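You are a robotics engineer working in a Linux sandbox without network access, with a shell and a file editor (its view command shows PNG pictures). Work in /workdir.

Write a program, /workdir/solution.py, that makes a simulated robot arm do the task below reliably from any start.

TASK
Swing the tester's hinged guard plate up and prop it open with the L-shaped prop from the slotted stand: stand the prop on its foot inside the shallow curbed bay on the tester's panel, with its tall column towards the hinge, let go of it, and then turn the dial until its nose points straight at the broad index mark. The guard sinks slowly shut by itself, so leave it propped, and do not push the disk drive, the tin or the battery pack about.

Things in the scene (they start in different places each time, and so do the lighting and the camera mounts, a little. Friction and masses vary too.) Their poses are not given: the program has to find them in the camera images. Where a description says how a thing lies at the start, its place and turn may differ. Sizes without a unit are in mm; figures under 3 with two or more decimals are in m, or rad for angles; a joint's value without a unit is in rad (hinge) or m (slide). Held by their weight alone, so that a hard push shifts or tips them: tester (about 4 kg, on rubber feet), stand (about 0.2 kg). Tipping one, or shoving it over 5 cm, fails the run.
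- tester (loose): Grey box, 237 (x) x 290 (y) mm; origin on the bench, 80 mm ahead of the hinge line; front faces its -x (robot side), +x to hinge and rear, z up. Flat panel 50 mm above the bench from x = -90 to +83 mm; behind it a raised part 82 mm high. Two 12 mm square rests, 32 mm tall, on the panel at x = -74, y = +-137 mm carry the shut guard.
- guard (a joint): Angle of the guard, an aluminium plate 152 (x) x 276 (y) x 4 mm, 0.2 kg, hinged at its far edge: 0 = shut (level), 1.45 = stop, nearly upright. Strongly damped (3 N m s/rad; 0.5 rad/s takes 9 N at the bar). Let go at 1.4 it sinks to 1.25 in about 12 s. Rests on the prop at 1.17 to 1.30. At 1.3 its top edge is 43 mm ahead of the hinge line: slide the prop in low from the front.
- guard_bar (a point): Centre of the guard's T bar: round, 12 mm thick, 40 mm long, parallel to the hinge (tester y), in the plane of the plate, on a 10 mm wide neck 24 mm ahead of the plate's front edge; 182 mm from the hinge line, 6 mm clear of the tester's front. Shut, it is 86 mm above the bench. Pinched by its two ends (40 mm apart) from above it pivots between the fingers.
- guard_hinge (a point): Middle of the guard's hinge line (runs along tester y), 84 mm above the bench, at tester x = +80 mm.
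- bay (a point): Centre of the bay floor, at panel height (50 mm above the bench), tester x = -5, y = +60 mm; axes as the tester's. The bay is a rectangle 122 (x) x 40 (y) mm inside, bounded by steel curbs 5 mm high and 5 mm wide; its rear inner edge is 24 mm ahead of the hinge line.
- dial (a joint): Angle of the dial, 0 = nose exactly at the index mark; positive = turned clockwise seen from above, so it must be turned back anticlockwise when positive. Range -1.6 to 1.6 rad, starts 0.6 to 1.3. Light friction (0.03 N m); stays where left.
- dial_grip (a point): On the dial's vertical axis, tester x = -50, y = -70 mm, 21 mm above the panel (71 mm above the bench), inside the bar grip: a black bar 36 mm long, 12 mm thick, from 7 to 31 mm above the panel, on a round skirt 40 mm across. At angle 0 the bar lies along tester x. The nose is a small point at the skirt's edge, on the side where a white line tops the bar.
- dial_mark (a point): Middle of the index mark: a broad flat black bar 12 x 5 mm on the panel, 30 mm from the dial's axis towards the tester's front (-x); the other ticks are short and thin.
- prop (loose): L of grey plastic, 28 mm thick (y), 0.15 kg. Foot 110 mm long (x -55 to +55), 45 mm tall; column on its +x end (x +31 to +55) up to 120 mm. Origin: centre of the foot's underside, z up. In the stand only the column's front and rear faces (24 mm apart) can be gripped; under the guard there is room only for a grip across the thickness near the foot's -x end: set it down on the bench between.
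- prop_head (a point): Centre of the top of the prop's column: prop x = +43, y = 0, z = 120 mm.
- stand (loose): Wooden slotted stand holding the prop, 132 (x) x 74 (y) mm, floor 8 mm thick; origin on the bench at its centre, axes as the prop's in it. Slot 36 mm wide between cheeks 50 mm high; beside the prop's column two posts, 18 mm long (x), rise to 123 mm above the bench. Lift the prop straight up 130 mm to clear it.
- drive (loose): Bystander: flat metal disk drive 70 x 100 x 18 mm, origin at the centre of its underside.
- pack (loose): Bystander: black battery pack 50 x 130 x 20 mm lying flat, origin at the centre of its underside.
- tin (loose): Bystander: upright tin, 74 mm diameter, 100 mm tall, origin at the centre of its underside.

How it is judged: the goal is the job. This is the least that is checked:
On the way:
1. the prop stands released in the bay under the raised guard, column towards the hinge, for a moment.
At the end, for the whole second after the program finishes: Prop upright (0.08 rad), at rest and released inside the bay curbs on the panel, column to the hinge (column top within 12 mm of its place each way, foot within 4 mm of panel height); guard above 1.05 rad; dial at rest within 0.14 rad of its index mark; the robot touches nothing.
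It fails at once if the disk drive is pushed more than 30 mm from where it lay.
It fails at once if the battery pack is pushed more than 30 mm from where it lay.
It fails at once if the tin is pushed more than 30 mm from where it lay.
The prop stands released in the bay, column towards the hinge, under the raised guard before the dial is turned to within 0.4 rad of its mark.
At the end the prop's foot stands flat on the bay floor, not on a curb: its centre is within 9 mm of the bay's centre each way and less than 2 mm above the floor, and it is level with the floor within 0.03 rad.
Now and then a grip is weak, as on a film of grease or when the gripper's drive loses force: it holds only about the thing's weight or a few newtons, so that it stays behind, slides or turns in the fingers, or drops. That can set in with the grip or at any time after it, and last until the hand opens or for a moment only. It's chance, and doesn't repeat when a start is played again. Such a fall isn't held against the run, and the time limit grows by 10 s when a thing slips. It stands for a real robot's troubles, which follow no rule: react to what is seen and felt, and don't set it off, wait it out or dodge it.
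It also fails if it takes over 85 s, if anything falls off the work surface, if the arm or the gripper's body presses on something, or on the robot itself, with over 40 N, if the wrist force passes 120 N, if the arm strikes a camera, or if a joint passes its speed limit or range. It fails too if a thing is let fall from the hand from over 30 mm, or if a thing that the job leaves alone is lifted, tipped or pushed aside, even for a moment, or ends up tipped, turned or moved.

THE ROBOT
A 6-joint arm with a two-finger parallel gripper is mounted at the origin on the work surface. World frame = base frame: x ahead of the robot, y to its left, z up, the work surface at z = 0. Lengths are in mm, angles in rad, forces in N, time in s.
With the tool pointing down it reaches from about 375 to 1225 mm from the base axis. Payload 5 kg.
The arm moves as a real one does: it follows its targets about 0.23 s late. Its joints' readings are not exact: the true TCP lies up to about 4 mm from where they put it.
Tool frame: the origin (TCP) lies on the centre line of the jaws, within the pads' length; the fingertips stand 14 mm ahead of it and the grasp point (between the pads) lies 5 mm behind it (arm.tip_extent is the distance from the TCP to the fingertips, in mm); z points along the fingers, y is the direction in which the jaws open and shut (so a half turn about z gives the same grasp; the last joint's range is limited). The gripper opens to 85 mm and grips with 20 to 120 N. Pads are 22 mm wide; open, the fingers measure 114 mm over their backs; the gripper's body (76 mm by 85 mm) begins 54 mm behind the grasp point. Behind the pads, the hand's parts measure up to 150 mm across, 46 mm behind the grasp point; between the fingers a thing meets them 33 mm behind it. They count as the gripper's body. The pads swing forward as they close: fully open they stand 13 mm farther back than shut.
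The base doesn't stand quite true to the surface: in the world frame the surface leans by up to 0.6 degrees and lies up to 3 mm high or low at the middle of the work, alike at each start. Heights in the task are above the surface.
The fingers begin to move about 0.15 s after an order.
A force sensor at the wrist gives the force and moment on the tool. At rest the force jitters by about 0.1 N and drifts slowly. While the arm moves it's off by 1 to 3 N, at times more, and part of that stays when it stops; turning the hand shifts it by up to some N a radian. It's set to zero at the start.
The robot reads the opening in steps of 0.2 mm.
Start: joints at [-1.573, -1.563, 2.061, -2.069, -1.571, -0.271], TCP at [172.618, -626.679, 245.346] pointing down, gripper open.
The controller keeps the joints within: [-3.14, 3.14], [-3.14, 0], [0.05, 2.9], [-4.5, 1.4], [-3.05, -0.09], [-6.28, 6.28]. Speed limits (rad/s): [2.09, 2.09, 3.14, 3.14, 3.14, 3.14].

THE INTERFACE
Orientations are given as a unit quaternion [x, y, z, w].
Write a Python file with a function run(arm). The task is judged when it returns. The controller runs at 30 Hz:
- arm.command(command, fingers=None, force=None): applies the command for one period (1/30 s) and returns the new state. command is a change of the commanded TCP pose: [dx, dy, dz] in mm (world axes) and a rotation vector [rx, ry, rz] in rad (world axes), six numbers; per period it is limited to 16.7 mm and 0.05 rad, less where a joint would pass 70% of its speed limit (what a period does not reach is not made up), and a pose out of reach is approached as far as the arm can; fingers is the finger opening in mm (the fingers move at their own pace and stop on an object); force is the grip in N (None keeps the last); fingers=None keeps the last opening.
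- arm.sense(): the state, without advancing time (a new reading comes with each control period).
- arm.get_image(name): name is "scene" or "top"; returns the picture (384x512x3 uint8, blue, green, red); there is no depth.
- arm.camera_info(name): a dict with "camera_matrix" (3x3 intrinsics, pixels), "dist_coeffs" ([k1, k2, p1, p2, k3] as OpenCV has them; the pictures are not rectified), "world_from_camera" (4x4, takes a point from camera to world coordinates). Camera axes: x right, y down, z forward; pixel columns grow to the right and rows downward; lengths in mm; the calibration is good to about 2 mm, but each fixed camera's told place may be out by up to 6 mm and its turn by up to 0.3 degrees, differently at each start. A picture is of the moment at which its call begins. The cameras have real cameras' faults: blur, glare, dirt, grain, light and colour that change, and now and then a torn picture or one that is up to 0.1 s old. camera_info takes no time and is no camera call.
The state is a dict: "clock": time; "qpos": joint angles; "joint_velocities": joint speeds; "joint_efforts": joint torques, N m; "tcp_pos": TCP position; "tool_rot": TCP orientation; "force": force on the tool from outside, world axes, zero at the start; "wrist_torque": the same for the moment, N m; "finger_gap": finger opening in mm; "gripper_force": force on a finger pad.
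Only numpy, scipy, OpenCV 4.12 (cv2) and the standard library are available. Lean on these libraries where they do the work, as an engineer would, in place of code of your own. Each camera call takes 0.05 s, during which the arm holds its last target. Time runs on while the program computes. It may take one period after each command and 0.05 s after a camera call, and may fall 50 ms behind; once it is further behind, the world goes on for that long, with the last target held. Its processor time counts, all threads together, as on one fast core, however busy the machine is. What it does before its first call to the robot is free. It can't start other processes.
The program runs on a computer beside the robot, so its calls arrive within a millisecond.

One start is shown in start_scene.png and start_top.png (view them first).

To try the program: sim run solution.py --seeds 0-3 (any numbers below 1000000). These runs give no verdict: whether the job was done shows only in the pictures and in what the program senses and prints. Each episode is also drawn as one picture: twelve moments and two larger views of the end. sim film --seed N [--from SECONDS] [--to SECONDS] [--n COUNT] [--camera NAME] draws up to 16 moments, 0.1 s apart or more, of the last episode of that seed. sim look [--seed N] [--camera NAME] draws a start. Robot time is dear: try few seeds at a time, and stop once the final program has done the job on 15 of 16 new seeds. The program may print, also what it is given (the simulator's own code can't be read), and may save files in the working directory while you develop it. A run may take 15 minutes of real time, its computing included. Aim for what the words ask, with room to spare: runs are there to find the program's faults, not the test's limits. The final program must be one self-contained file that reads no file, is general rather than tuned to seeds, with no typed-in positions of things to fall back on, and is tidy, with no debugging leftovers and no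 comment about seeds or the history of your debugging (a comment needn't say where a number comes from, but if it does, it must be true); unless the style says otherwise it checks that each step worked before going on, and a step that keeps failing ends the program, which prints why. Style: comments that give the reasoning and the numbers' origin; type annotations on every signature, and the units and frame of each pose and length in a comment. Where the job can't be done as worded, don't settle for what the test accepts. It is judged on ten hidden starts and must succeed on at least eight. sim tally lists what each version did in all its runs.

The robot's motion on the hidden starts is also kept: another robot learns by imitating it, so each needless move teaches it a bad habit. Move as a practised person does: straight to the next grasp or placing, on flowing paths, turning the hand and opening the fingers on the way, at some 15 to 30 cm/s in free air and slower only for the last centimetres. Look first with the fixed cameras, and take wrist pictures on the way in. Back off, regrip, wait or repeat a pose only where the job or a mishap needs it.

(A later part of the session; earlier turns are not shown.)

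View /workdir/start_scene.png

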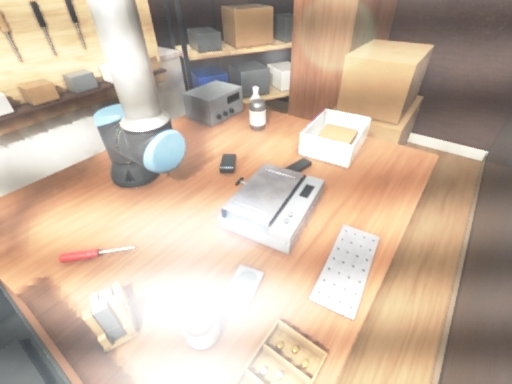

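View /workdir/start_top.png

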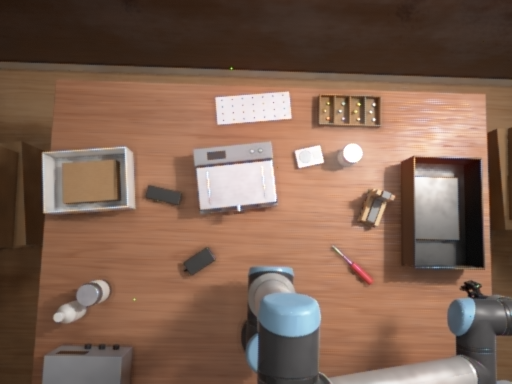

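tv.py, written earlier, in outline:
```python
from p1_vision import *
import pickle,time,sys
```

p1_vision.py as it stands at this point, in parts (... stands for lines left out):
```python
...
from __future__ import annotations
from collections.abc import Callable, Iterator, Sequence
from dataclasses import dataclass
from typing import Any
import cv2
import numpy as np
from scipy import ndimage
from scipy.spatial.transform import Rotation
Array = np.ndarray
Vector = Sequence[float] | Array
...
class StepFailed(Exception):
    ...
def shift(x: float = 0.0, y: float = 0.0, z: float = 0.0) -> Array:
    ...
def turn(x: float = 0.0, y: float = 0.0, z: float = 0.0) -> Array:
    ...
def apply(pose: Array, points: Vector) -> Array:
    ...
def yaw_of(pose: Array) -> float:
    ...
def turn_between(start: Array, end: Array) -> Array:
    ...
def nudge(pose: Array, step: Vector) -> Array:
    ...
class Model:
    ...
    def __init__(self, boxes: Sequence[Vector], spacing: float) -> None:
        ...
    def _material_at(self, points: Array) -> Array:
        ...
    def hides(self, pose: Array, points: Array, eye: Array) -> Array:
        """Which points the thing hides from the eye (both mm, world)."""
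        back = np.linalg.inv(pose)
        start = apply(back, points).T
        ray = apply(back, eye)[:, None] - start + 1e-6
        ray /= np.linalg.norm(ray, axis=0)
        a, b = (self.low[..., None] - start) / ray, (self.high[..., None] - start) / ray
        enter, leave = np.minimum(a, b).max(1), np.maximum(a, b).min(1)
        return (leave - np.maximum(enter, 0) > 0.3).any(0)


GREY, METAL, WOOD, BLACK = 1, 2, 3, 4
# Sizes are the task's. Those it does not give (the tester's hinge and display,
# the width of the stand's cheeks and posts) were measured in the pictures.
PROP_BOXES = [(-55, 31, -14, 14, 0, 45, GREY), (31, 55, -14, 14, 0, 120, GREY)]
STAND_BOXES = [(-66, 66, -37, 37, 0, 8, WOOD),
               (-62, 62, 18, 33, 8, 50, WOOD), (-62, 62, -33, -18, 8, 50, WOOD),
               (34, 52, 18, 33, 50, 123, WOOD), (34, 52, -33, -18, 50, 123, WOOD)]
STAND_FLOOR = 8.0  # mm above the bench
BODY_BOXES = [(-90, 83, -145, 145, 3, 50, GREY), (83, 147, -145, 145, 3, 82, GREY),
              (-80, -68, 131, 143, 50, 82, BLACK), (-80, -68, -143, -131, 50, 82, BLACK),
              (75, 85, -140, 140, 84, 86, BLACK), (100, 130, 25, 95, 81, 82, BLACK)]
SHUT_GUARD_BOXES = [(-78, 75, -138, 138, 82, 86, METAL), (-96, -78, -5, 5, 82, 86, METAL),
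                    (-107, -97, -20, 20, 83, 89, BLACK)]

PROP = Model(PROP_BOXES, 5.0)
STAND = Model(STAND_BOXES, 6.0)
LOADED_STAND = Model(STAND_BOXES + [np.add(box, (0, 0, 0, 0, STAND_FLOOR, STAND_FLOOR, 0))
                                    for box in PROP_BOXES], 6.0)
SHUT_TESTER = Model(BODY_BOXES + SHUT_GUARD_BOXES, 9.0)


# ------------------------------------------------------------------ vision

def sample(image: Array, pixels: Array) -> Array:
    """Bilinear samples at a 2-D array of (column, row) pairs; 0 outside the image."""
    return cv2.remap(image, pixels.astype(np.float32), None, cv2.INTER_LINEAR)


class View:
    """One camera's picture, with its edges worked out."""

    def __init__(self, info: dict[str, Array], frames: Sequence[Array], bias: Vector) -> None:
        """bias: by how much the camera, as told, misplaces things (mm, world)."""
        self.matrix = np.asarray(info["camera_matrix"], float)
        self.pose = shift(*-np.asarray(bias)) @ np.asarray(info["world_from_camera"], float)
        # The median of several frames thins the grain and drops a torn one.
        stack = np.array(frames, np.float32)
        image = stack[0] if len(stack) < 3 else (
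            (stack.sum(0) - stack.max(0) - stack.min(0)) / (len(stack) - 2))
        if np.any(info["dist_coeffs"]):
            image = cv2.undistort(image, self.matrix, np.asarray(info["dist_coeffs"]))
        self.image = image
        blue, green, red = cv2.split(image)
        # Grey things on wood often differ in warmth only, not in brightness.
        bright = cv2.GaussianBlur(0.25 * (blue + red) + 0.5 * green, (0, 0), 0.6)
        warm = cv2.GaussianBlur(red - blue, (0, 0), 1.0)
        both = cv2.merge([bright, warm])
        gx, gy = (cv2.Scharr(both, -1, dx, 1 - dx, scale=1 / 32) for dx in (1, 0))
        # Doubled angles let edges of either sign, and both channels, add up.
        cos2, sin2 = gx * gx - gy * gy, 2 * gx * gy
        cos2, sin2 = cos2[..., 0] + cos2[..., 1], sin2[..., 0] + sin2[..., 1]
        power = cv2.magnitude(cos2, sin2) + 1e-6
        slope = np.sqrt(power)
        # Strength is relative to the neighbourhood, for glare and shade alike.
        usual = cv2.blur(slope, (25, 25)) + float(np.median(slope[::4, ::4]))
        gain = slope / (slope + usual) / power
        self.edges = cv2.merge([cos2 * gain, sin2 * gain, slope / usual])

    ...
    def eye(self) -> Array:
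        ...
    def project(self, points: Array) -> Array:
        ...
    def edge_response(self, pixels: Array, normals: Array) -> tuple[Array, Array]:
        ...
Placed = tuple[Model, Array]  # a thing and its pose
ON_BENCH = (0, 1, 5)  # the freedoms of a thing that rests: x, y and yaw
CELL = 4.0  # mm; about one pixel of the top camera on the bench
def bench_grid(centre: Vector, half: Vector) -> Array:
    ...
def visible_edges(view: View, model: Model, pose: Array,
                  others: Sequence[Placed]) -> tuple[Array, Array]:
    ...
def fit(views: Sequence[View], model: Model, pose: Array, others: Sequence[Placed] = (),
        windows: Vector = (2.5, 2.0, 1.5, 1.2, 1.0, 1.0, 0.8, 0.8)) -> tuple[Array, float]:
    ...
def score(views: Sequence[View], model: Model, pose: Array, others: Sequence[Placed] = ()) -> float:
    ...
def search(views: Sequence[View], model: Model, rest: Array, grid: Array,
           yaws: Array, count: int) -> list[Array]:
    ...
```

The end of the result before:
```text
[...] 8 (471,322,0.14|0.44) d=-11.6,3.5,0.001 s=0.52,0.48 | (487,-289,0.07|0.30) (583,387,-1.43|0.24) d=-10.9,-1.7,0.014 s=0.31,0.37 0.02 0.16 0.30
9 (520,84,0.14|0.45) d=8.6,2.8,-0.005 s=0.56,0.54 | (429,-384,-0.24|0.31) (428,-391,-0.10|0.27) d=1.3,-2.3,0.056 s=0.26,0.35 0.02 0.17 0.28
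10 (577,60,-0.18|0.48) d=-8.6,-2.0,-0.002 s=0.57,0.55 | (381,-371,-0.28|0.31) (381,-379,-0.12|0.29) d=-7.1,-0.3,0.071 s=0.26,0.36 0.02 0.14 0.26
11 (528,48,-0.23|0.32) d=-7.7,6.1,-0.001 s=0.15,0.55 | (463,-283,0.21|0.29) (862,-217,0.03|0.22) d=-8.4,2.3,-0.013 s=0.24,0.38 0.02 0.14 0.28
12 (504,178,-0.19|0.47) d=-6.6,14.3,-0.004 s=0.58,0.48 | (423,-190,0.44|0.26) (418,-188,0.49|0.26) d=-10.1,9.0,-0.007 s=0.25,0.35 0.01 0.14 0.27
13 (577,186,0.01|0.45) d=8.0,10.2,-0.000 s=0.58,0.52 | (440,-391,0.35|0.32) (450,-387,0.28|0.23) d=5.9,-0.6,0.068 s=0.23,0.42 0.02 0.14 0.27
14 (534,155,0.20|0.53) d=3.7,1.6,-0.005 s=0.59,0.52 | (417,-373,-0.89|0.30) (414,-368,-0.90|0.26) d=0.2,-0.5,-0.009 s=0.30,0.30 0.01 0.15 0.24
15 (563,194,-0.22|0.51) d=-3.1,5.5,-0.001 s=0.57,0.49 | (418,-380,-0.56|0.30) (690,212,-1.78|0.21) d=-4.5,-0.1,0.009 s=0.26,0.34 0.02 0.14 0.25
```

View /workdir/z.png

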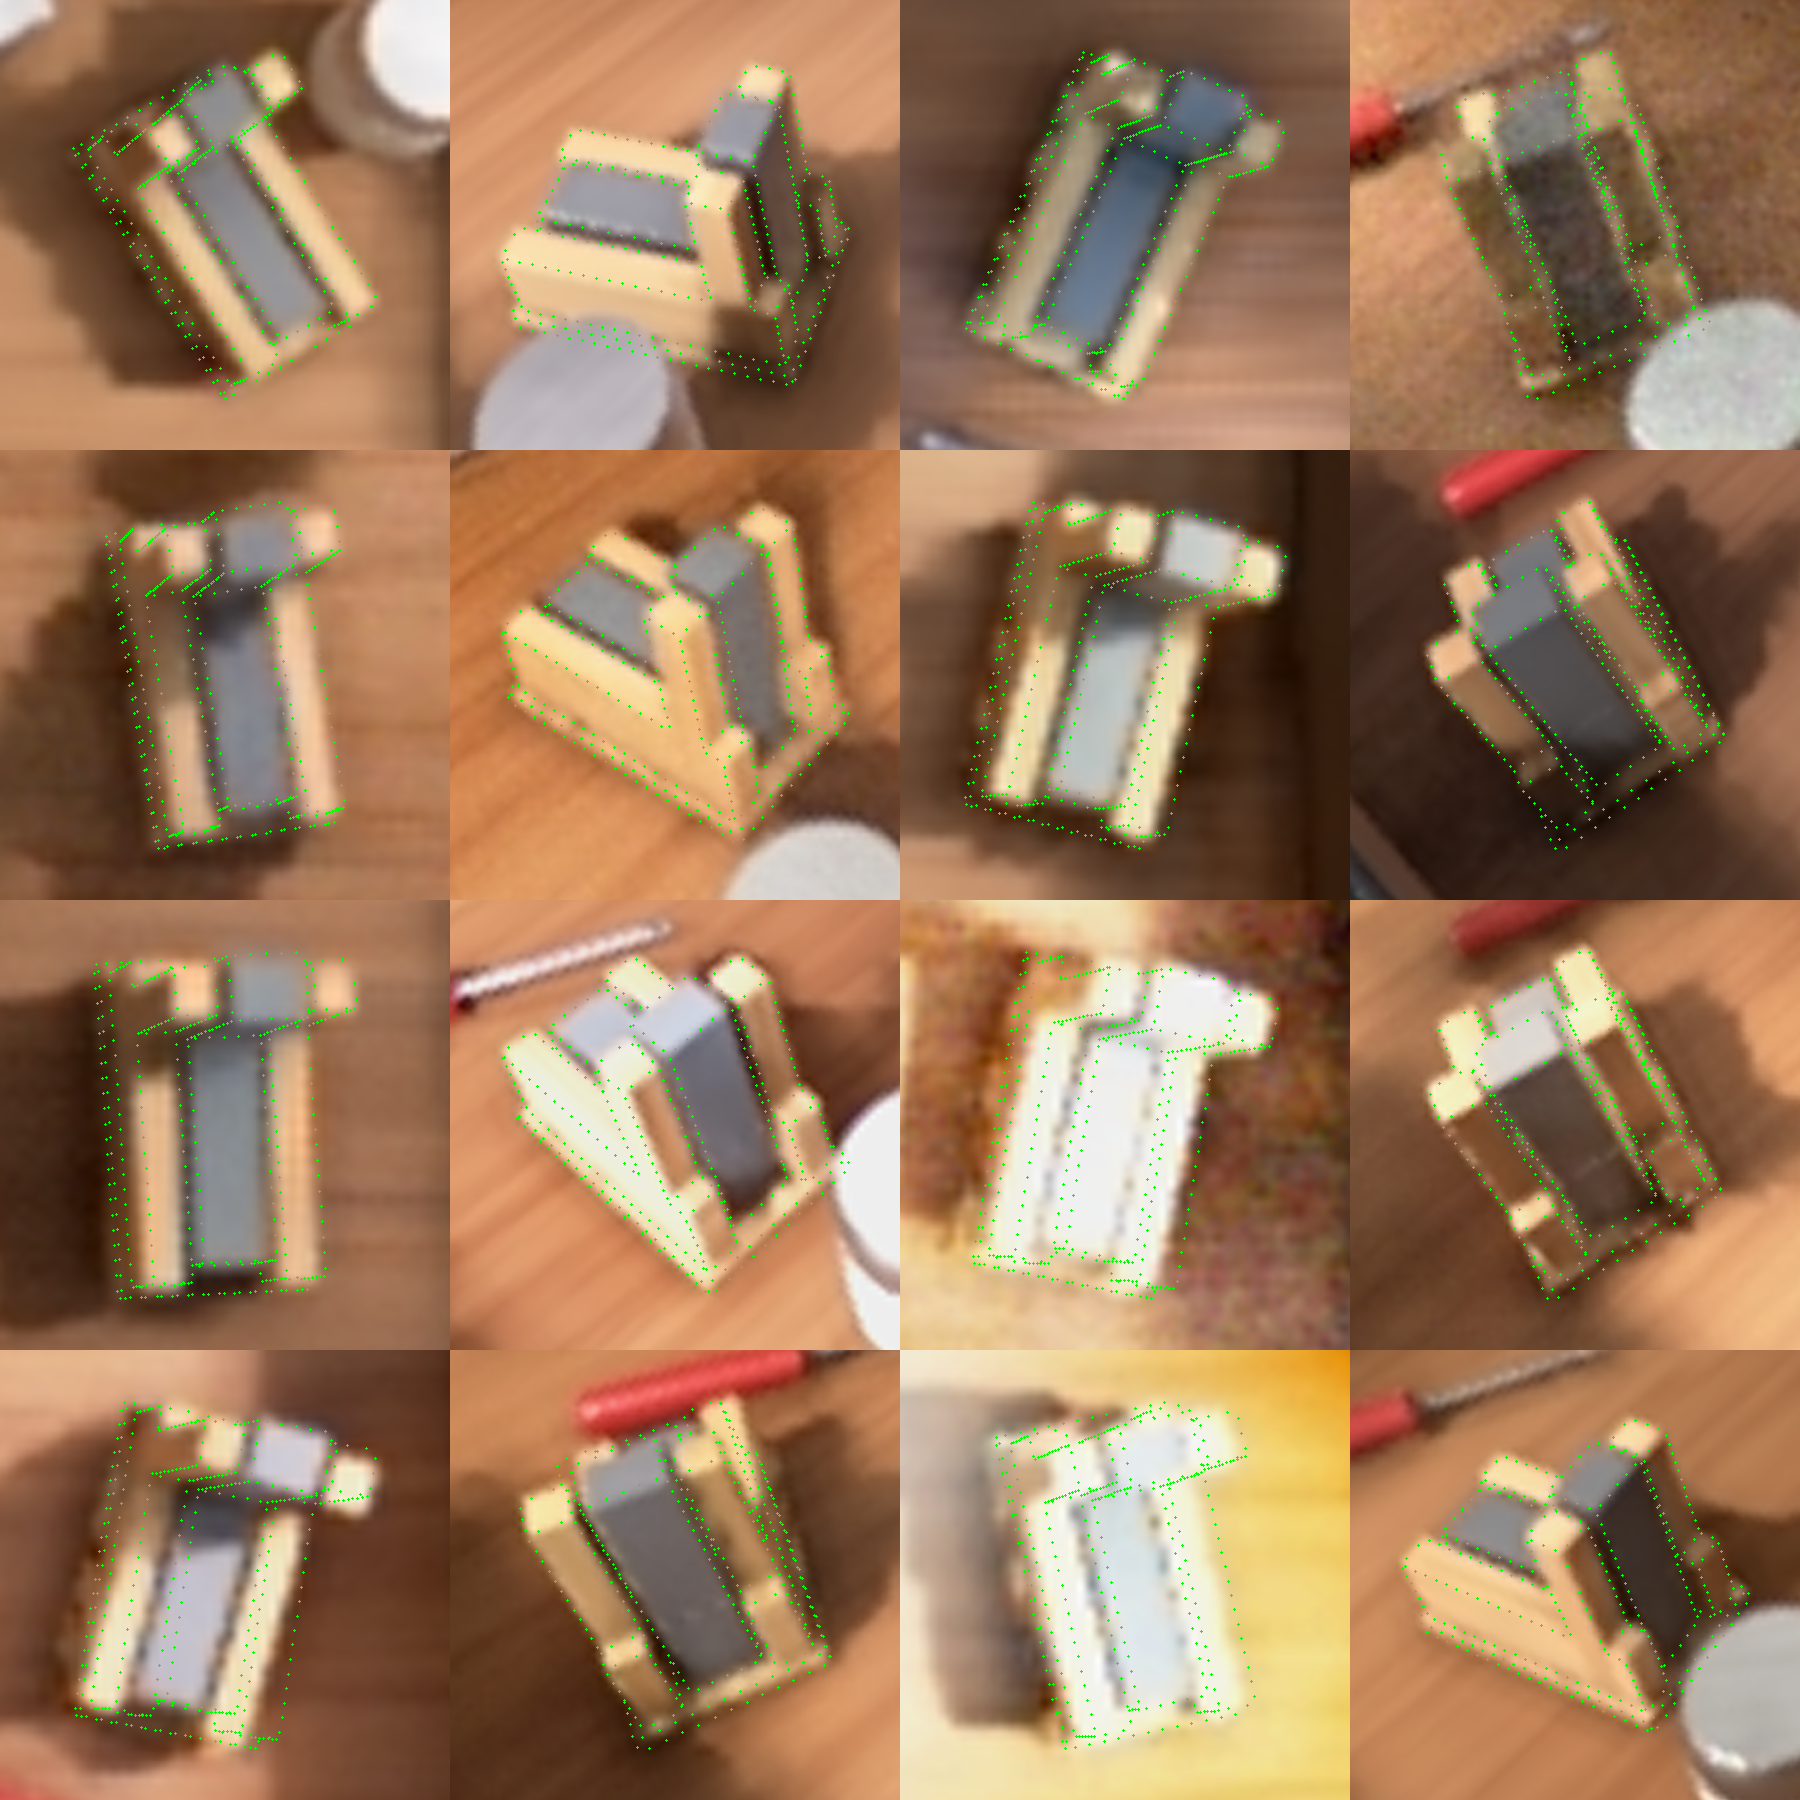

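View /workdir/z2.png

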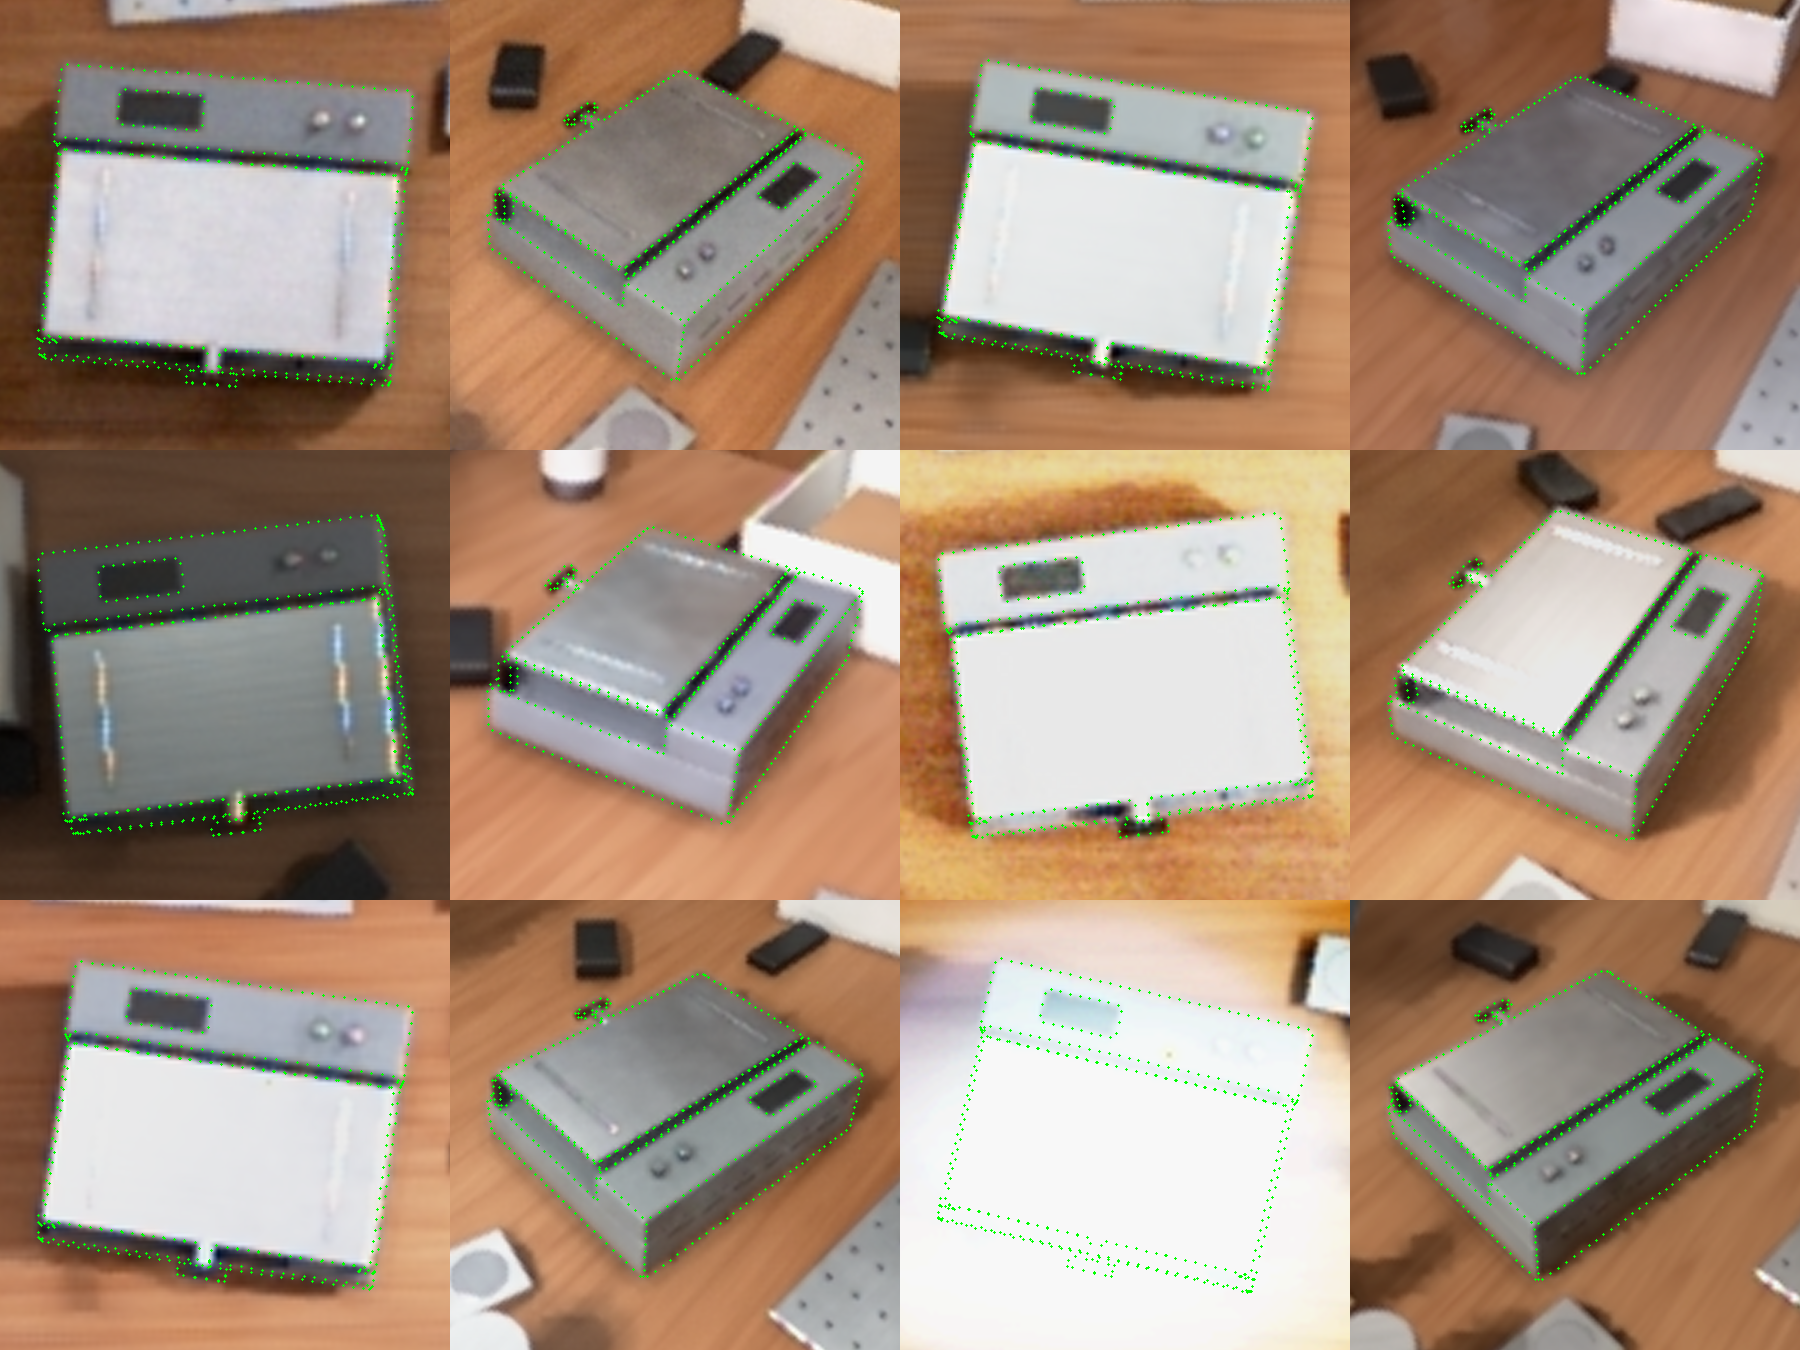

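```bash
cd /workdir; cat > tv2.py <<'E'
from tv import *
res=pickle.load(open('res.pkl','rb'));V={}
for i in range(16):
    d=pickle.load(open(f'data/s{i}.pkl','rb')); e,e2=res[i]; m=(e[0][0]+e[1][0])[:3,3]/2
    V[i]=[View(d[n+'_info'],d[n][:4],x[0][:3,3]-m) for n,x in zip(('top','scene'),e)], shift(*(m-e[1][0][:3,3]))@e2[1][0]
for w in(16,17,18):
 for o in(31,32,33):
  for L in (60,62):
    M=Model([(-L,L,w,o,0,50,3),(-L,L,-o,-w,0,50,3),(34,52,w,o,50,123,3),(34,52,-o,-w,50,123,3),(-55,31,-w,w,8,50,1),(31,55,-w,w,8,123,1),(31,55,-14,14,123,128,1)][:5]+[(31,55,-w,w,8,127,1)],6)
    r=[]
    for i in V:
        vs,p=V[i]; p,_=fit(vs,M,p); e=[fit([v],M,p) for v in vs]
        r.append([*(e[0][0]-e[1][0])[:2,3],100*(yaw_of(e[0][0])-yaw_of(e[1][0])),e[0][1]*100,e[1][1]*100])
    print(w,o,L,np.mean(r,0).round(1),np.std(r,0).round(1))
E
OMP_NUM_THREADS=1 python3 tv2.py
```

```bash
cd /workdir; cat > tv3.py <<'E'
from tv import *
def clutter(view,grid,known):
    image=cv2.GaussianBlur(view.image,(0,0),0.7)
    flat=sample(image,view.project(grid))
    wood=cv2.medianBlur(flat.astype(np.uint8),41).astype(np.float32)
    def tint(c):
        c=np.log(c+8); return c[...,2:]-c[...,:2]
    t=tint(flat); 
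    w=np.dstack([cv2.medianBlur(np.clip(t[...,k]*128+64,0,255).astype(np.uint8),41) for k in (0,1)])/128-.5
    usual=np.median(t[...,0])
    odd=np.maximum((np.maximum(w[...,0],.6*usual)-t[...,0])/usual,(t[...,1]-t[...,0]/2-w[...,1]+w[...,0]/2)/usual*2)
    g=np.log(flat.mean(2)+8); k=np.ones((5,5),np.uint8)
    thin=np.maximum(cv2.morphologyEx(g,cv2.MORPH_TOPHAT,k),cv2.morphologyEx(g,cv2.MORPH_BLACKHAT,k))
    e=np.maximum(odd,0)+thin
    hid=np.any([m.hides(p,grid.reshape(-1,3),view.eye) for m,p in known],0).reshape(e.shape)
    blind=hid|(wood[...,1]>235)
    o=cv2.cvtColor(np.clip(e*400,0,255).astype(np.uint8),8); o[e>.35]=(0,0,255); o[blind]=(90,0,0)
    return o[::-1,::-1]
res=pickle.load(open('res.pkl','rb'));O=[]
for i in range(16):
    d=pickle.load(open(f'data/s{i}.pkl','rb')); e,e2=res[i]
    for k,n in enumerate(('top','scene')):
        O.append(clutter(View(d[n+'_info'],d[n][:4],(0,0,0)),bench_grid((480,-80),(300,440)),[(SHUT_TESTER,e[k][0]),(LOADED_STAND,e2[k][0])]))
cv2.imwrite('z.png',cv2.resize(np.vstack([np.hstack(O[4*r:4*r+4]) for r in range(8)]),None,fx=1.7,fy=1.7))
E
OMP_NUM_THREADS=1 python3 tv3.py
```

View /workdir/z.png

```text
16 31 60 [-3.1  0.5  0.5 29.8 33.9] [2.4 3.9 2.6 3.1 2.9]
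16 31 62 [-2.9  0.4  0.5 30.4 34.3] [2.2 3.8 2.4 3.1 3. ]
16 32 60 [-3.1  0.8 -0.2 29.6 34.4] [2.4 3.7 2.5 3.1 3.3]
16 32 62 [-2.8  0.7 -0.1 30.2 34.9] [2.2 3.6 2.2 3.2 3.3]
16 33 60 [-2.9  1.  -0.5 29.6 34.8] [2.4 3.8 2.3 3.2 2.8]
16 33 62 [-2.6  0.9 -0.4 30.2 35.4] [2.2 3.7 2.  3.3 3. ]
17 31 60 [-3.   0.4  0.2 30.2 34.6] [2.4 3.8 2.2 3.3 3. ]
17 31 62 [-2.8  0.3  0.3 30.9 35. ] [2.2 3.8 2.  3.3 3.1]
17 32 60 [-2.8  0.7 -0.3 30.4 35.7] [2.3 3.7 2.  3.3 3.6]
17 32 62 [-2.7  0.6 -0.2 31.  36.1] [2.1 3.6 1.7 3.3 3.6]
17 33 60 [-2.8  1.  -0.6 30.2 35.5] [2.4 3.7 1.9 3.3 3. ]
17 33 62 [-2.6  0.9 -0.5 30.9 35.9] [2.1 3.7 1.6 3.3 3.2]
18 31 60 [-2.7  0.3  0.1 30.3 34.8] [2.4 3.8 2.  3.5 3.1]
18 31 62 [-2.6  0.2  0.2 31.1 35.2] [2.1 3.8 1.8 3.4 3.2]
18 32 60 [-2.7  0.7 -0.3 30.7 35.9] [2.3 3.6 1.7 3.4 3.6]
18 32 62 [-2.5  0.6 -0.3 31.4 36.4] [2.1 3.6 1.5 3.3 3.7]
18 33 60 [-2.5  0.9 -0.6 30.9 36.2] [2.3 3.7 1.5 3.3 3.6]
18 33 62 [-2.4  0.8 -0.6 31.6 36.8] [2.1 3.6 1.3 3.2 3.7]
```

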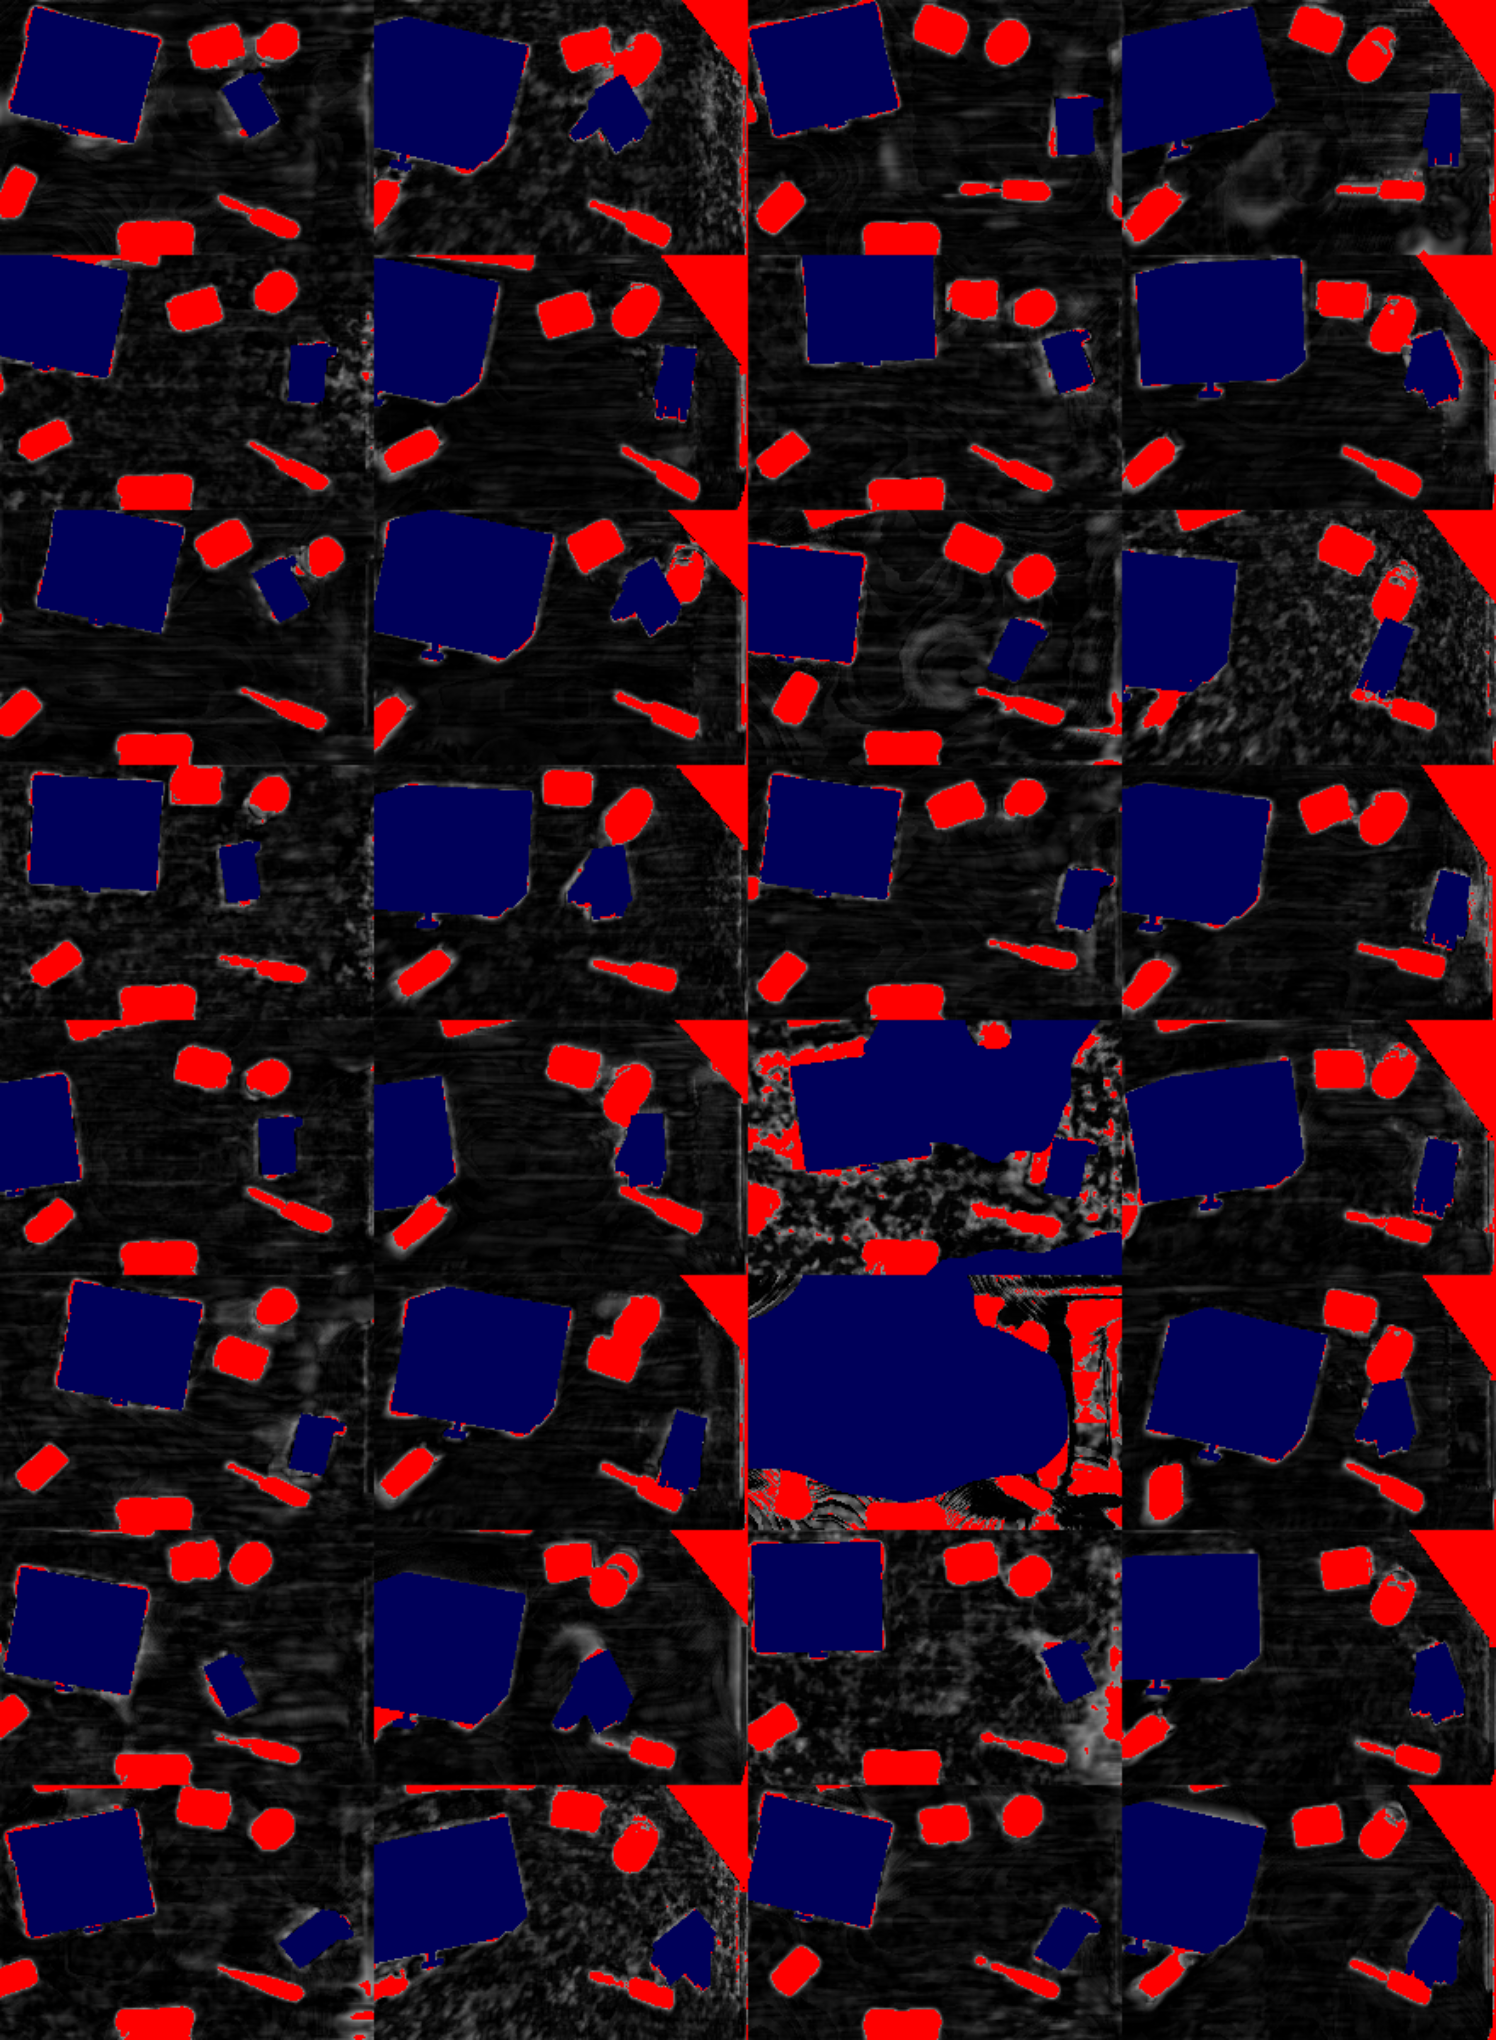

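```bash
cd /workdir; python3 - <<'E'
s=open('p1_vision.py').read()
a=s.index('STAND_BOXES = ');b=s.index('BODY_BOXES =')
s=s[:a]+'''STAND_BOXES = [(-63, 63, 18, 33, 0, 50, WOOD), (-63, 63, -33, -18, 0, 50, WOOD),
               (34, 52, 18, 33, 50, 123, WOOD), (34, 52, -33, -18, 50, 123, WOOD)]
# The 4 mm gaps beside the prop are about one pixel wide and show as single
# edges, so in the stand the prop is modelled as filling the slot.
SLOTTED_PROP_BOXES = [(-55, 31, -18, 18, 8, 50, GREY), (31, 55, -18, 18, 8, 127, GREY)]
STAND_FLOOR = 8.0  # mm above the bench
'''+s[b:]
a=s.index('LOADED_STAND = ');b=s.index('SHUT_TESTER =')
s=s[:a]+'LOADED_STAND = Model(STAND_BOXES + SLOTTED_PROP_BOXES, 6.0)\nBODY = Model(BODY_BOXES, 9.0)\n'+s[b:]
s=s.replace('''bias: Vector) -> None:
        """bias: by how much the camera, as told, misplaces things (mm, world)."""''','''pose: Array) -> None:
        """pose is the camera's, as well as it is known by now."""''').replace('''shift(*-np.asarray(bias)) @ np.asarray(info["world_from_camera"], float)''','pose')
s+='''

def bare_bench(view: View, grid: Array, known: Sequence[Placed]) -> Array:
    """The grid cells in which this camera sees nothing but bare wood."""
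    flat = sample(cv2.GaussianBlur(view.image, (0, 0), 0.7), view.project(grid))
    blue, green, red = cv2.split(np.log(flat + 8))

    def surroundings(values: Array) -> Array:
        """Median over 41 cells, 164 mm, which is the wood's value near any small thing."""
        return cv2.medianBlur(np.clip(values * 128 + 64, 0, 255).astype(np.uint8), 41) / 128 - 0.5

    warmth, redness = red - blue, red + blue - 2 * green
    wood = max(float(np.median(warmth)), 0.05)
    odd = np.maximum(np.maximum(surroundings(warmth), 0.6 * wood) - warmth,
                     redness - surroundings(redness)) / wood
    # Colour is blurred more than brightness, so thin things show as lines instead.
    thin = np.maximum(*(cv2.morphologyEx(green, kind, np.ones((5, 5), np.uint8))
                        for kind in (cv2.MORPH_TOPHAT, cv2.MORPH_BLACKHAT)))
    glare = cv2.medianBlur(flat[..., 1].astype(np.uint8), 41) > 235
    hidden = np.any([m.hides(p, grid.reshape(-1, 3), view.eye) for m, p in known], axis=0)
    return (np.maximum(odd, 0) + thin < 0.3) & ~glare & ~hidden.reshape(glare.shape)


class Survey:
    """Kalman filter over the errors of both cameras and the tester's place.

    The state has a shift (mm) and a turn (rad) for each camera and then the
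    tester's x and y (mm), all in the world frame as the arm measures it.
    """

    def __init__(self, cameras: Sequence[Array]) -> None:
        self.cameras = [np.asarray(pose, float) for pose in cameras]
        self.tester = np.eye(4)
        # About half of the stated worst cases of 6 mm and 0.3 degrees.
        self.spread = np.diag(np.square(2 * ([3.2] * 3 + [0.0026] * 3) + [50.0] * 2))
        for axis in range(3):  # the arm's own error, about 2 mm, is common to both
            self.spread[np.ix_([axis, 6 + axis], [axis, 6 + axis])] += 2.0 ** 2

    def _effect(self, camera: int, pose: Array) -> Array:
        """2x14: how the state moves the x and y at which a camera finds a resting thing."""
        ray = pose[:3, 3] + (0, 0, 60) - self.cameras[camera][:3, 3]  # to its mid height
        moves = np.hstack([np.eye(3), np.cross(np.eye(3), ray).T])
        effect = np.zeros((2, 14))
        effect[:, 6 * camera:6 * camera + 6] = moves[:2] - np.outer(ray[:2] / ray[2], moves[2])
        return effect

    def _update(self, rows: Array, misfit: Array, sigma: float) -> None:
        """Take in rows @ correction = misfit +- sigma (mm), unless it is beyond belief."""
        rows, misfit = np.atleast_2d(rows), np.atleast_1d(misfit)
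        weight = np.linalg.inv(rows @ self.spread @ rows.T + sigma ** 2 * np.eye(len(rows)))
        if misfit @ weight @ misfit > 4.0 ** 2:
            return
        gain = self.spread @ rows.T @ weight
        step = gain @ misfit
        self.spread -= gain @ rows @ self.spread
        self.cameras = [nudge(pose, step[6 * i:6 * i + 6]) for i, pose in enumerate(self.cameras)]
        self.tester = shift(*step[12:]) @ self.tester

    def saw_tester(self, camera: int, seen: Array, sigma: float) -> None:
        """One camera finds the tester at this pose, to within sigma (mm)."""
        self._update(np.eye(14)[12:] - self._effect(camera, seen), (seen - self.tester)[:2, 3], sigma)

    def saw_twice(self, first: Array, second: Array) -> None:
        """The two cameras find one thing at these poses."""
        self._update(self._effect(0, first) - self._effect(1, second), (second - first)[:2, 3], 2.0)

    def saw_felt(self, camera: int, seen: Array, felt: Array, axis: Array) -> None:
        """A camera finds a thing whose place along this axis (world) the jaws have fixed."""
        self._update(axis[:2] @ self._effect(camera, seen), axis @ (felt - seen)[:3, 3], 1.2)

    def felt_tester(self, offset: float, axis: Array) -> None:
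        """The hand finds the tester offset (mm) along this axis (world)."""
        self._update(axis[:2] @ np.eye(14)[12:], np.array(offset), 0.8)
'''
open('p1_vision.py','w').write(s)
E
cat > p2_motion.py <<'E'


# ------------------------------------------------------------------ motion

PERIOD = 1 / 30  # s
FAST, CARRY, NEAR, FEEL = 300.0, 250.0, 90.0, 18.0  # mm/s
ACCELERATION = 900.0  # mm/s^2
LEVER = 230.0  # mm of path that 1 rad counts as: 1.3 rad/s at FAST, within the 1.5 allowed
TIP = 14.0  # mm from the TCP to the fingertips


@dataclass
class Via:
    """A point of a path: TCP pose, speed of the leg up to it (mm/s), corner radius (mm)."""
    pose: Array
    speed: float = FAST
    blend: float = 40.0


def trajectory(start: Array, vias: Sequence[Via]) -> Iterator[Array]:
    """TCP poses, one a period, from rest to rest along a path with rounded corners."""
    nodes = [np.r_[pose[:3, 3], LEVER * turn_between(start, pose)]
             for pose in [start] + [via.pose for via in vias]]
    path, limit = [nodes[0]], [0.0]

    def add(middle: Array, end: Array, first: float, last: float) -> None:
        """Append a quadratic Bezier piece in steps of about 1 mm, with its speed limits."""
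        begin = path[-1]
        length = np.linalg.norm(middle - begin) + np.linalg.norm(end - middle)
        if length > 1e-3:
            t = np.linspace(0, 1, int(length) + 3)[1:, None]
            path.extend((1 - t) ** 2 * begin + 2 * t * (1 - t) * middle + t ** 2 * end)
            limit.extend(first + (last - first) * t[:, 0])

    for i, via in enumerate(vias[:-1], 1):
        enter, leave = (nodes[i] + leg * min(0.5, via.blend / (np.linalg.norm(leg) + 1e-9))
                        for leg in (nodes[i - 1] - nodes[i], nodes[i + 1] - nodes[i]))
        add((path[-1] + enter) / 2, enter, via.speed, via.speed)
        add(nodes[i], leave, via.speed, vias[i].speed)
    add((path[-1] + nodes[-1]) / 2, nodes[-1], vias[-1].speed, vias[-1].speed)
    if len(path) < 3:
        return
    points, speed = np.array(path), np.array(limit)
    steps = np.diff(points, axis=0)
    lengths = np.linalg.norm(steps, axis=1) + 1e-9
    bend = np.linalg.norm(np.diff(steps / lengths[:, None], axis=0), axis=1) / lengths[1:]
    speed[1:-1] = np.minimum(speed[1:-1], np.sqrt(1.5 * ACCELERATION / (bend + 1e-9)))
    speed[-1] = 0.0
    # v^2 may change by at most 2 a s, forwards and backwards along the path.
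    gain = 2 * ACCELERATION * np.r_[0, np.cumsum(lengths)]
    square = np.minimum(np.minimum.accumulate(speed ** 2 - gain) + gain,
                        np.minimum.accumulate((speed ** 2 + gain)[::-1])[::-1] - gain)
    speed = np.sqrt(np.maximum(square, 1e-6))
    times = np.r_[0, np.cumsum(2 * lengths / (speed[1:] + speed[:-1]))]
    for now in np.arange(PERIOD, times[-1] + PERIOD, PERIOD):
        node = np.array([np.interp(now, times, column) for column in points.T])
        yield nudge(start, np.r_[node[:3] - start[:3, 3], node[3:] / LEVER])


class Hand:
    """The arm and its gripper, driven by absolute TCP poses."""

    def __init__(self, arm: Any) -> None:
        self.arm = arm
        self.state = arm.sense()
        self.target = self.pose  # the commanded TCP pose

    @property
    def pose(self) -> Array:
        """The measured TCP pose."""
        pose = shift(*self.state["tcp_pos"])
        pose[:3, :3] = Rotation.from_quat(self.state["tool_rot"]).as_matrix()
        return pose

    @property
    def force(self) -> Array:
        """Force on the tool, N, world axes."""
        return np.array(self.state["force"])

    @property
    def gap(self) -> float:
        """Finger opening, mm."""
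        return float(self.state["finger_gap"])

    @property
    def clock(self) -> float:
        """Time, s."""
        return float(self.state["clock"])

    def step(self, pose: Array | None = None, fingers: float | None = None,
             grip: float | None = None) -> None:
        """One period towards a TCP pose, finger opening (mm) and grip (N); None keeps each."""
        pose = self.target if pose is None else pose
        change = np.r_[(pose - self.target)[:3, 3], turn_between(self.target, pose)]
        self.state = self.arm.command(change, fingers=fingers, force=grip)
        self.target = pose

    def move(self, vias: Sequence[Via], fingers: float | None = None,
             until: Callable[[], bool] = lambda: False) -> bool:
        """Follow a path, setting the opening (mm) on the way; True if `until` cut it short."""
        for pose in trajectory(self.target, vias):
            self.step(pose, fingers)
            if until():
                return True
        return False

    def wait(self, seconds: float, until: Callable[[], bool] = lambda: False) -> bool:
        """Hold the target; True if `until` came true in time."""
        for _ in range(round(seconds / PERIOD)):
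            if until():
                return True
            self.step()
        return until()

    def arrive(self, within: float) -> None:
        """Let the lagging arm come this close (mm) to its target."""
        self.wait(0.6, lambda: np.linalg.norm((self.pose - self.target)[:3, 3]) < within)

    def close(self, grip: float, give: float = 0.0) -> None:
        """Close with this grip (N) until the fingers stop.

        With give (mm/s per N) the hand yields along the jaws' axis, and so
        centres itself on a thing that cannot move instead of shoving it.
        """
        self.step(fingers=0.0, grip=grip)
        self.wait(0.13)  # the fingers start 0.15 s late; the arm comes to rest meanwhile
        rest, axis, gaps = self.force, self.target[:3, 1], []
        for _ in range(60):
            push = float((self.force - rest) @ axis) if give else 0.0
            self.step(shift(*axis * np.clip(push, -20, 20) * give * PERIOD) @ self.target)
            gaps.append(self.gap)
            if len(gaps) > 5 and np.ptp(gaps[-4:]) < 0.3 and abs(push) < 3.0:
                return

    def release(self, opening: float) -> None:
        """Open to this width (mm), waiting only until the pads are clear."""
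        clear = min(opening - 1, self.gap + 8)
        self.step(fingers=opening)
        if not self.wait(1.5, lambda: self.gap >= clear):
            raise StepFailed("the fingers do not open")
E
cat > p3_job.py <<'E'

DOWN = turn(x=np.pi)
CAMERAS=("top","scene")
def run(arm):
    h=Hand(arm); infos=[arm.camera_info(n) for n in CAMERAS]; sv=Survey([i['world_from_camera'] for i in infos])
    def look(k): 
        fr=[[arm.get_image(n) for _ in range(k)] for n in CAMERAS]
        return [View(i,f,p) for i,f,p in zip(infos,fr,sv.cameras)]
    def re(vs):
        for v,p in zip(vs,sv.cameras): v.pose=p
    vs=look(3); g=bench_grid((620,0),(330,600))
    sv.tester,_=max([fit(vs,SHUT_TESTER,p) for p in search(vs,SHUT_TESTER,np.eye(4),g,np.arange(-.8,.8,.06),4)],key=lambda e:e[1])
    for c,v in enumerate(vs):
        p,s=fit([v],SHUT_TESTER,fit([v],SHUT_TESTER,sv.tester)[0]); sv.saw_tester(c,p,1); re(vs)
    st,_=max([fit(vs,LOADED_STAND,p) for p in search(vs,LOADED_STAND,np.eye(4),g,np.arange(-np.pi,np.pi,.13),10)],key=lambda e:e[1])
    T=sv.tester
    spot=shift(450,-130)@turn(z=yaw_of(T))
    G=shift(43,0,95)@turn(z=-np.pi/2)@DOWN
    def mark(s): print(f'{h.clock:.2f}',s,h.pose[:3,3].round(1),h.gap,h.force.round(1))
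    g1=st@shift(z=8)@G
    h.move([Via(shift(z=70)@g1),Via(g1,NEAR)],55); h.arrive(4); h.close(60); mark('col')
    def down(vias,z):
        rest=[None]
        def touch():
            if h.pose[2,3]>z+9: rest[0]=h.force; return False
            return rest[0] is not None and h.force[2]-rest[0][2]>4
        h.move(vias,until=touch); mark('touch'); h.step(shift(z=h.pose[2,3]-h.target[2,3])@h.target)
    p=spot@G
    down([Via(shift(z=155)@g1,CARRY,30),Via(shift(z=140)@p,CARRY,60),Via(shift(z=9)@p,CARRY,2),Via(shift(z=-12)@p,FEEL)],95)
    h.release(55); mark('rel')
    def bar(a): return sv.tester@shift(80-182*np.cos(a),0,86+182*np.sin(a))@DOWN
    vs=look(3); print([(np.linalg.inv(spot)@fit([v],PROP,spot)[0])[:2,3] for v in vs],[fit([v],PROP,spot)[1] for v in vs])
    h.move([Via(shift(z=75)@p,FAST,30),Via(shift(z=70)@bar(0)),Via(bar(0),NEAR)],66); h.arrive(4); h.close(30,0.8); mark('bar')
    vs=look(3); print([(np.linalg.inv(spot)@fit([v],PROP,spot)[0])[:2,3] for v in vs],[fit([v],PROP,spot)[1] for v in vs])
    off=(np.linalg.inv(T)@h.pose)[1,3]; print('off',off)
    sv.saw_felt(1,fit(vs[1:],PROP,spot)[0],spot,spot[:3,0])
    sv.felt_tester((np.linalg.inv(sv.tester)@h.pose)[1,3],T[:3,1]); print((sv.tester-T)[:2,3]); T=sv.tester
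    d=shift(*(h.target-bar(0))[:3,3])
    h.move([Via(d@bar(a),120) for a in np.linspace(0,1.4,15)[1:]]); h.arrive(2); mark('up'); h.release(60)
    G2=shift(-35,0,24)@DOWN; p2=spot@G2
    a=p2.copy(); a[2,3]=170
    h.move([Via(T@shift(0,0,290)@DOWN),Via(a),Via(shift(z=30)@p2),Via(p2,NEAR)],55); h.arrive(4); h.close(80); mark('toe')
    b=T@shift(-5,60,50)
    down([Via(shift(z=110)@p2,CARRY,25),Via(b@shift(-25,0,55)@G2,CARRY,25),Via(b@shift(0,0,18)@G2,NEAR,8),Via(b@shift(z=9)@G2,NEAR,2),Via(b@shift(z=-10)@G2,FEEL)],74)
    h.release(50); mark('rel')
    def dial(a,z=0): return T@shift(-50,-70,76+z)@turn(z=-a)@DOWN
    h.move([Via(b@shift(z=60)@G2,FAST,20),Via(dial(.95,55),FAST,25),Via(dial(.95),NEAR)],45); h.arrive(4); look(3); h.close(25,0.8); mark('dial')
    h.move([Via(dial(0))]); h.wait(.3); mark('turned'); h.release(40)
    h.move([Via(T@shift(-50,-70,130)@DOWN),Via(T@shift(-130,-70,200)@DOWN)]); h.arrive(2); look(3); mark('end')
E
cat > dbg.py <<'E'


import pickle as _pk
class _Proxy:
    def __init__(s,a): s.a=a; s.log=[]; s.ims=[]; s.tip_extent=a.tip_extent; s.t=a.sense()['tcp_pos'].copy()
    def sense(s): return s.a.sense()
    def camera_info(s,n): return s.a.camera_info(n)
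    def get_image(s,n):
        st=s.a.sense(); i=s.a.get_image(n); s.ims.append((st,n,i)); return i
    def command(s,c,fingers=None,force=None):
        if '_inject' in globals(): fingers,force=_inject(s,fingers,force)
        st=s.a.command(c,fingers=fingers,force=force); s.t=s.t+c[:3]; s.log.append(dict(st,target=s.t)); return st
_run=run
def run(arm):
    p=_Proxy(arm); info=[arm.camera_info(n) for n in('top','scene')]
    k=int(abs(info[0]['world_from_camera'][0][3])*1e4); print('ID',k)
    try: _run(p)
    finally: _pk.dump(dict(log=p.log,ims=p.ims,info=info,dbg=globals().get('_D')),open(f'data/r{k}.pkl','wb'))
E
cat > go.sh <<'E'
cat p1_vision.py p2_motion.py p3_job.py > solution.py; cat solution.py $(ls hooks.py 2>/dev/null) $2 dbg.py > dev.py
sim run dev.py --seeds $1 > out.txt; python3 - <<'P'
import re,os
t=open('out.txt').read()
for s,k in re.findall(r'seed (\d+):.*?ID (\d+)',t,re.S):
    if os.path.exists(f'data/r{k}.pkl'): os.rename(f'data/r{k}.pkl',f'data/run{s}.pkl')
print(re.sub(r' +ID \d+\n| +printed:\n| \(forces smoothed.*?\)','',t))
P
E
cat > lg.py <<'E'
import pickle,sys,numpy as np
d=pickle.load(open(f'data/run{sys.argv[1]}.pkl','rb'))
f=lambda v,p:' '.join(f'{x:7.{p}f}' for x in v)
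for r in sys.argv[2:]:
  a,b,*k=map(float,r.split(':'))
  for s in [s for s in d['log'] if a<=s['clock']<=b][::int(k[0]) if k else 1]:
    print(f"{s['clock']:5.2f}|{f(s['tcp_pos'],1)}|{f(s['target']-s['tcp_pos'],1)}|{f(s['force'],1)}|{f(s['wrist_torque'],3)}|{s['finger_gap']:.1f} {s['gripper_force']:.0f}")
  print()
E
bash go.sh 3
```

```text
seed 3: ran (26.93 s, 0.3 s of it while the program computed)
  peaks: {'wrist_N': 33.06, 'joint_speed': 0.4}
    3.73 col [ 568.9 -368.7  103.3] 23.421 [-1.2 -0.   3.1]
    6.70 touch [ 492.9 -128.1   95.8] 23.421 [-5.   1.  19.2]
    6.97 rel [ 493.1 -128.2   95.3] 34.182 [-0.3 -0.1 -0.6]
    [array([ 2.61142973, -8.0206417 ]), array([ 1.74433327, -3.59023132])] [0.06869412512755463, 0.36651967606282954]
    10.53 bar [516.8  68.   86.7] 39.035000000000004 [-11.1  -0.4  20.9]
    [array([-0.33138913, -3.31005684]), array([ 1.79939065, -3.92878496])] [0.31211430336597673, 0.42002298295244667]
    off 0.977926528198779
    [-1.40892411  0.89628435]
    13.43 up [665.5  75.6 264.9] 38.824000000000005 [-4.1 -3.   0.5]
    16.50 toe [ 415.3 -131.8   24.4] 27.008 [-5.5  2.3 15.2]
    19.37 touch [574.  130.5  75.8] 27.008 [-8.4 -1.  17.3]
    19.63 rel [574.4 130.5  75.4] 37.769000000000005 [-1.5 -0.2 -0.5]
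    22.50 dial [5.709e+02 4.000e-01 7.650e+01] 11.183 [-2.2  1.2  9.7]
    23.87 turned [5.708e+02 3.000e-01 7.660e+01] 11.183 [5.  4.7 2.8]
    25.33 end [491.3  -3.3 199.1] 40.09 [-1.3 -0.3  0. ]
seed 3 drawn, picture: /workdir/pics/film_17_3.png
1 run
```

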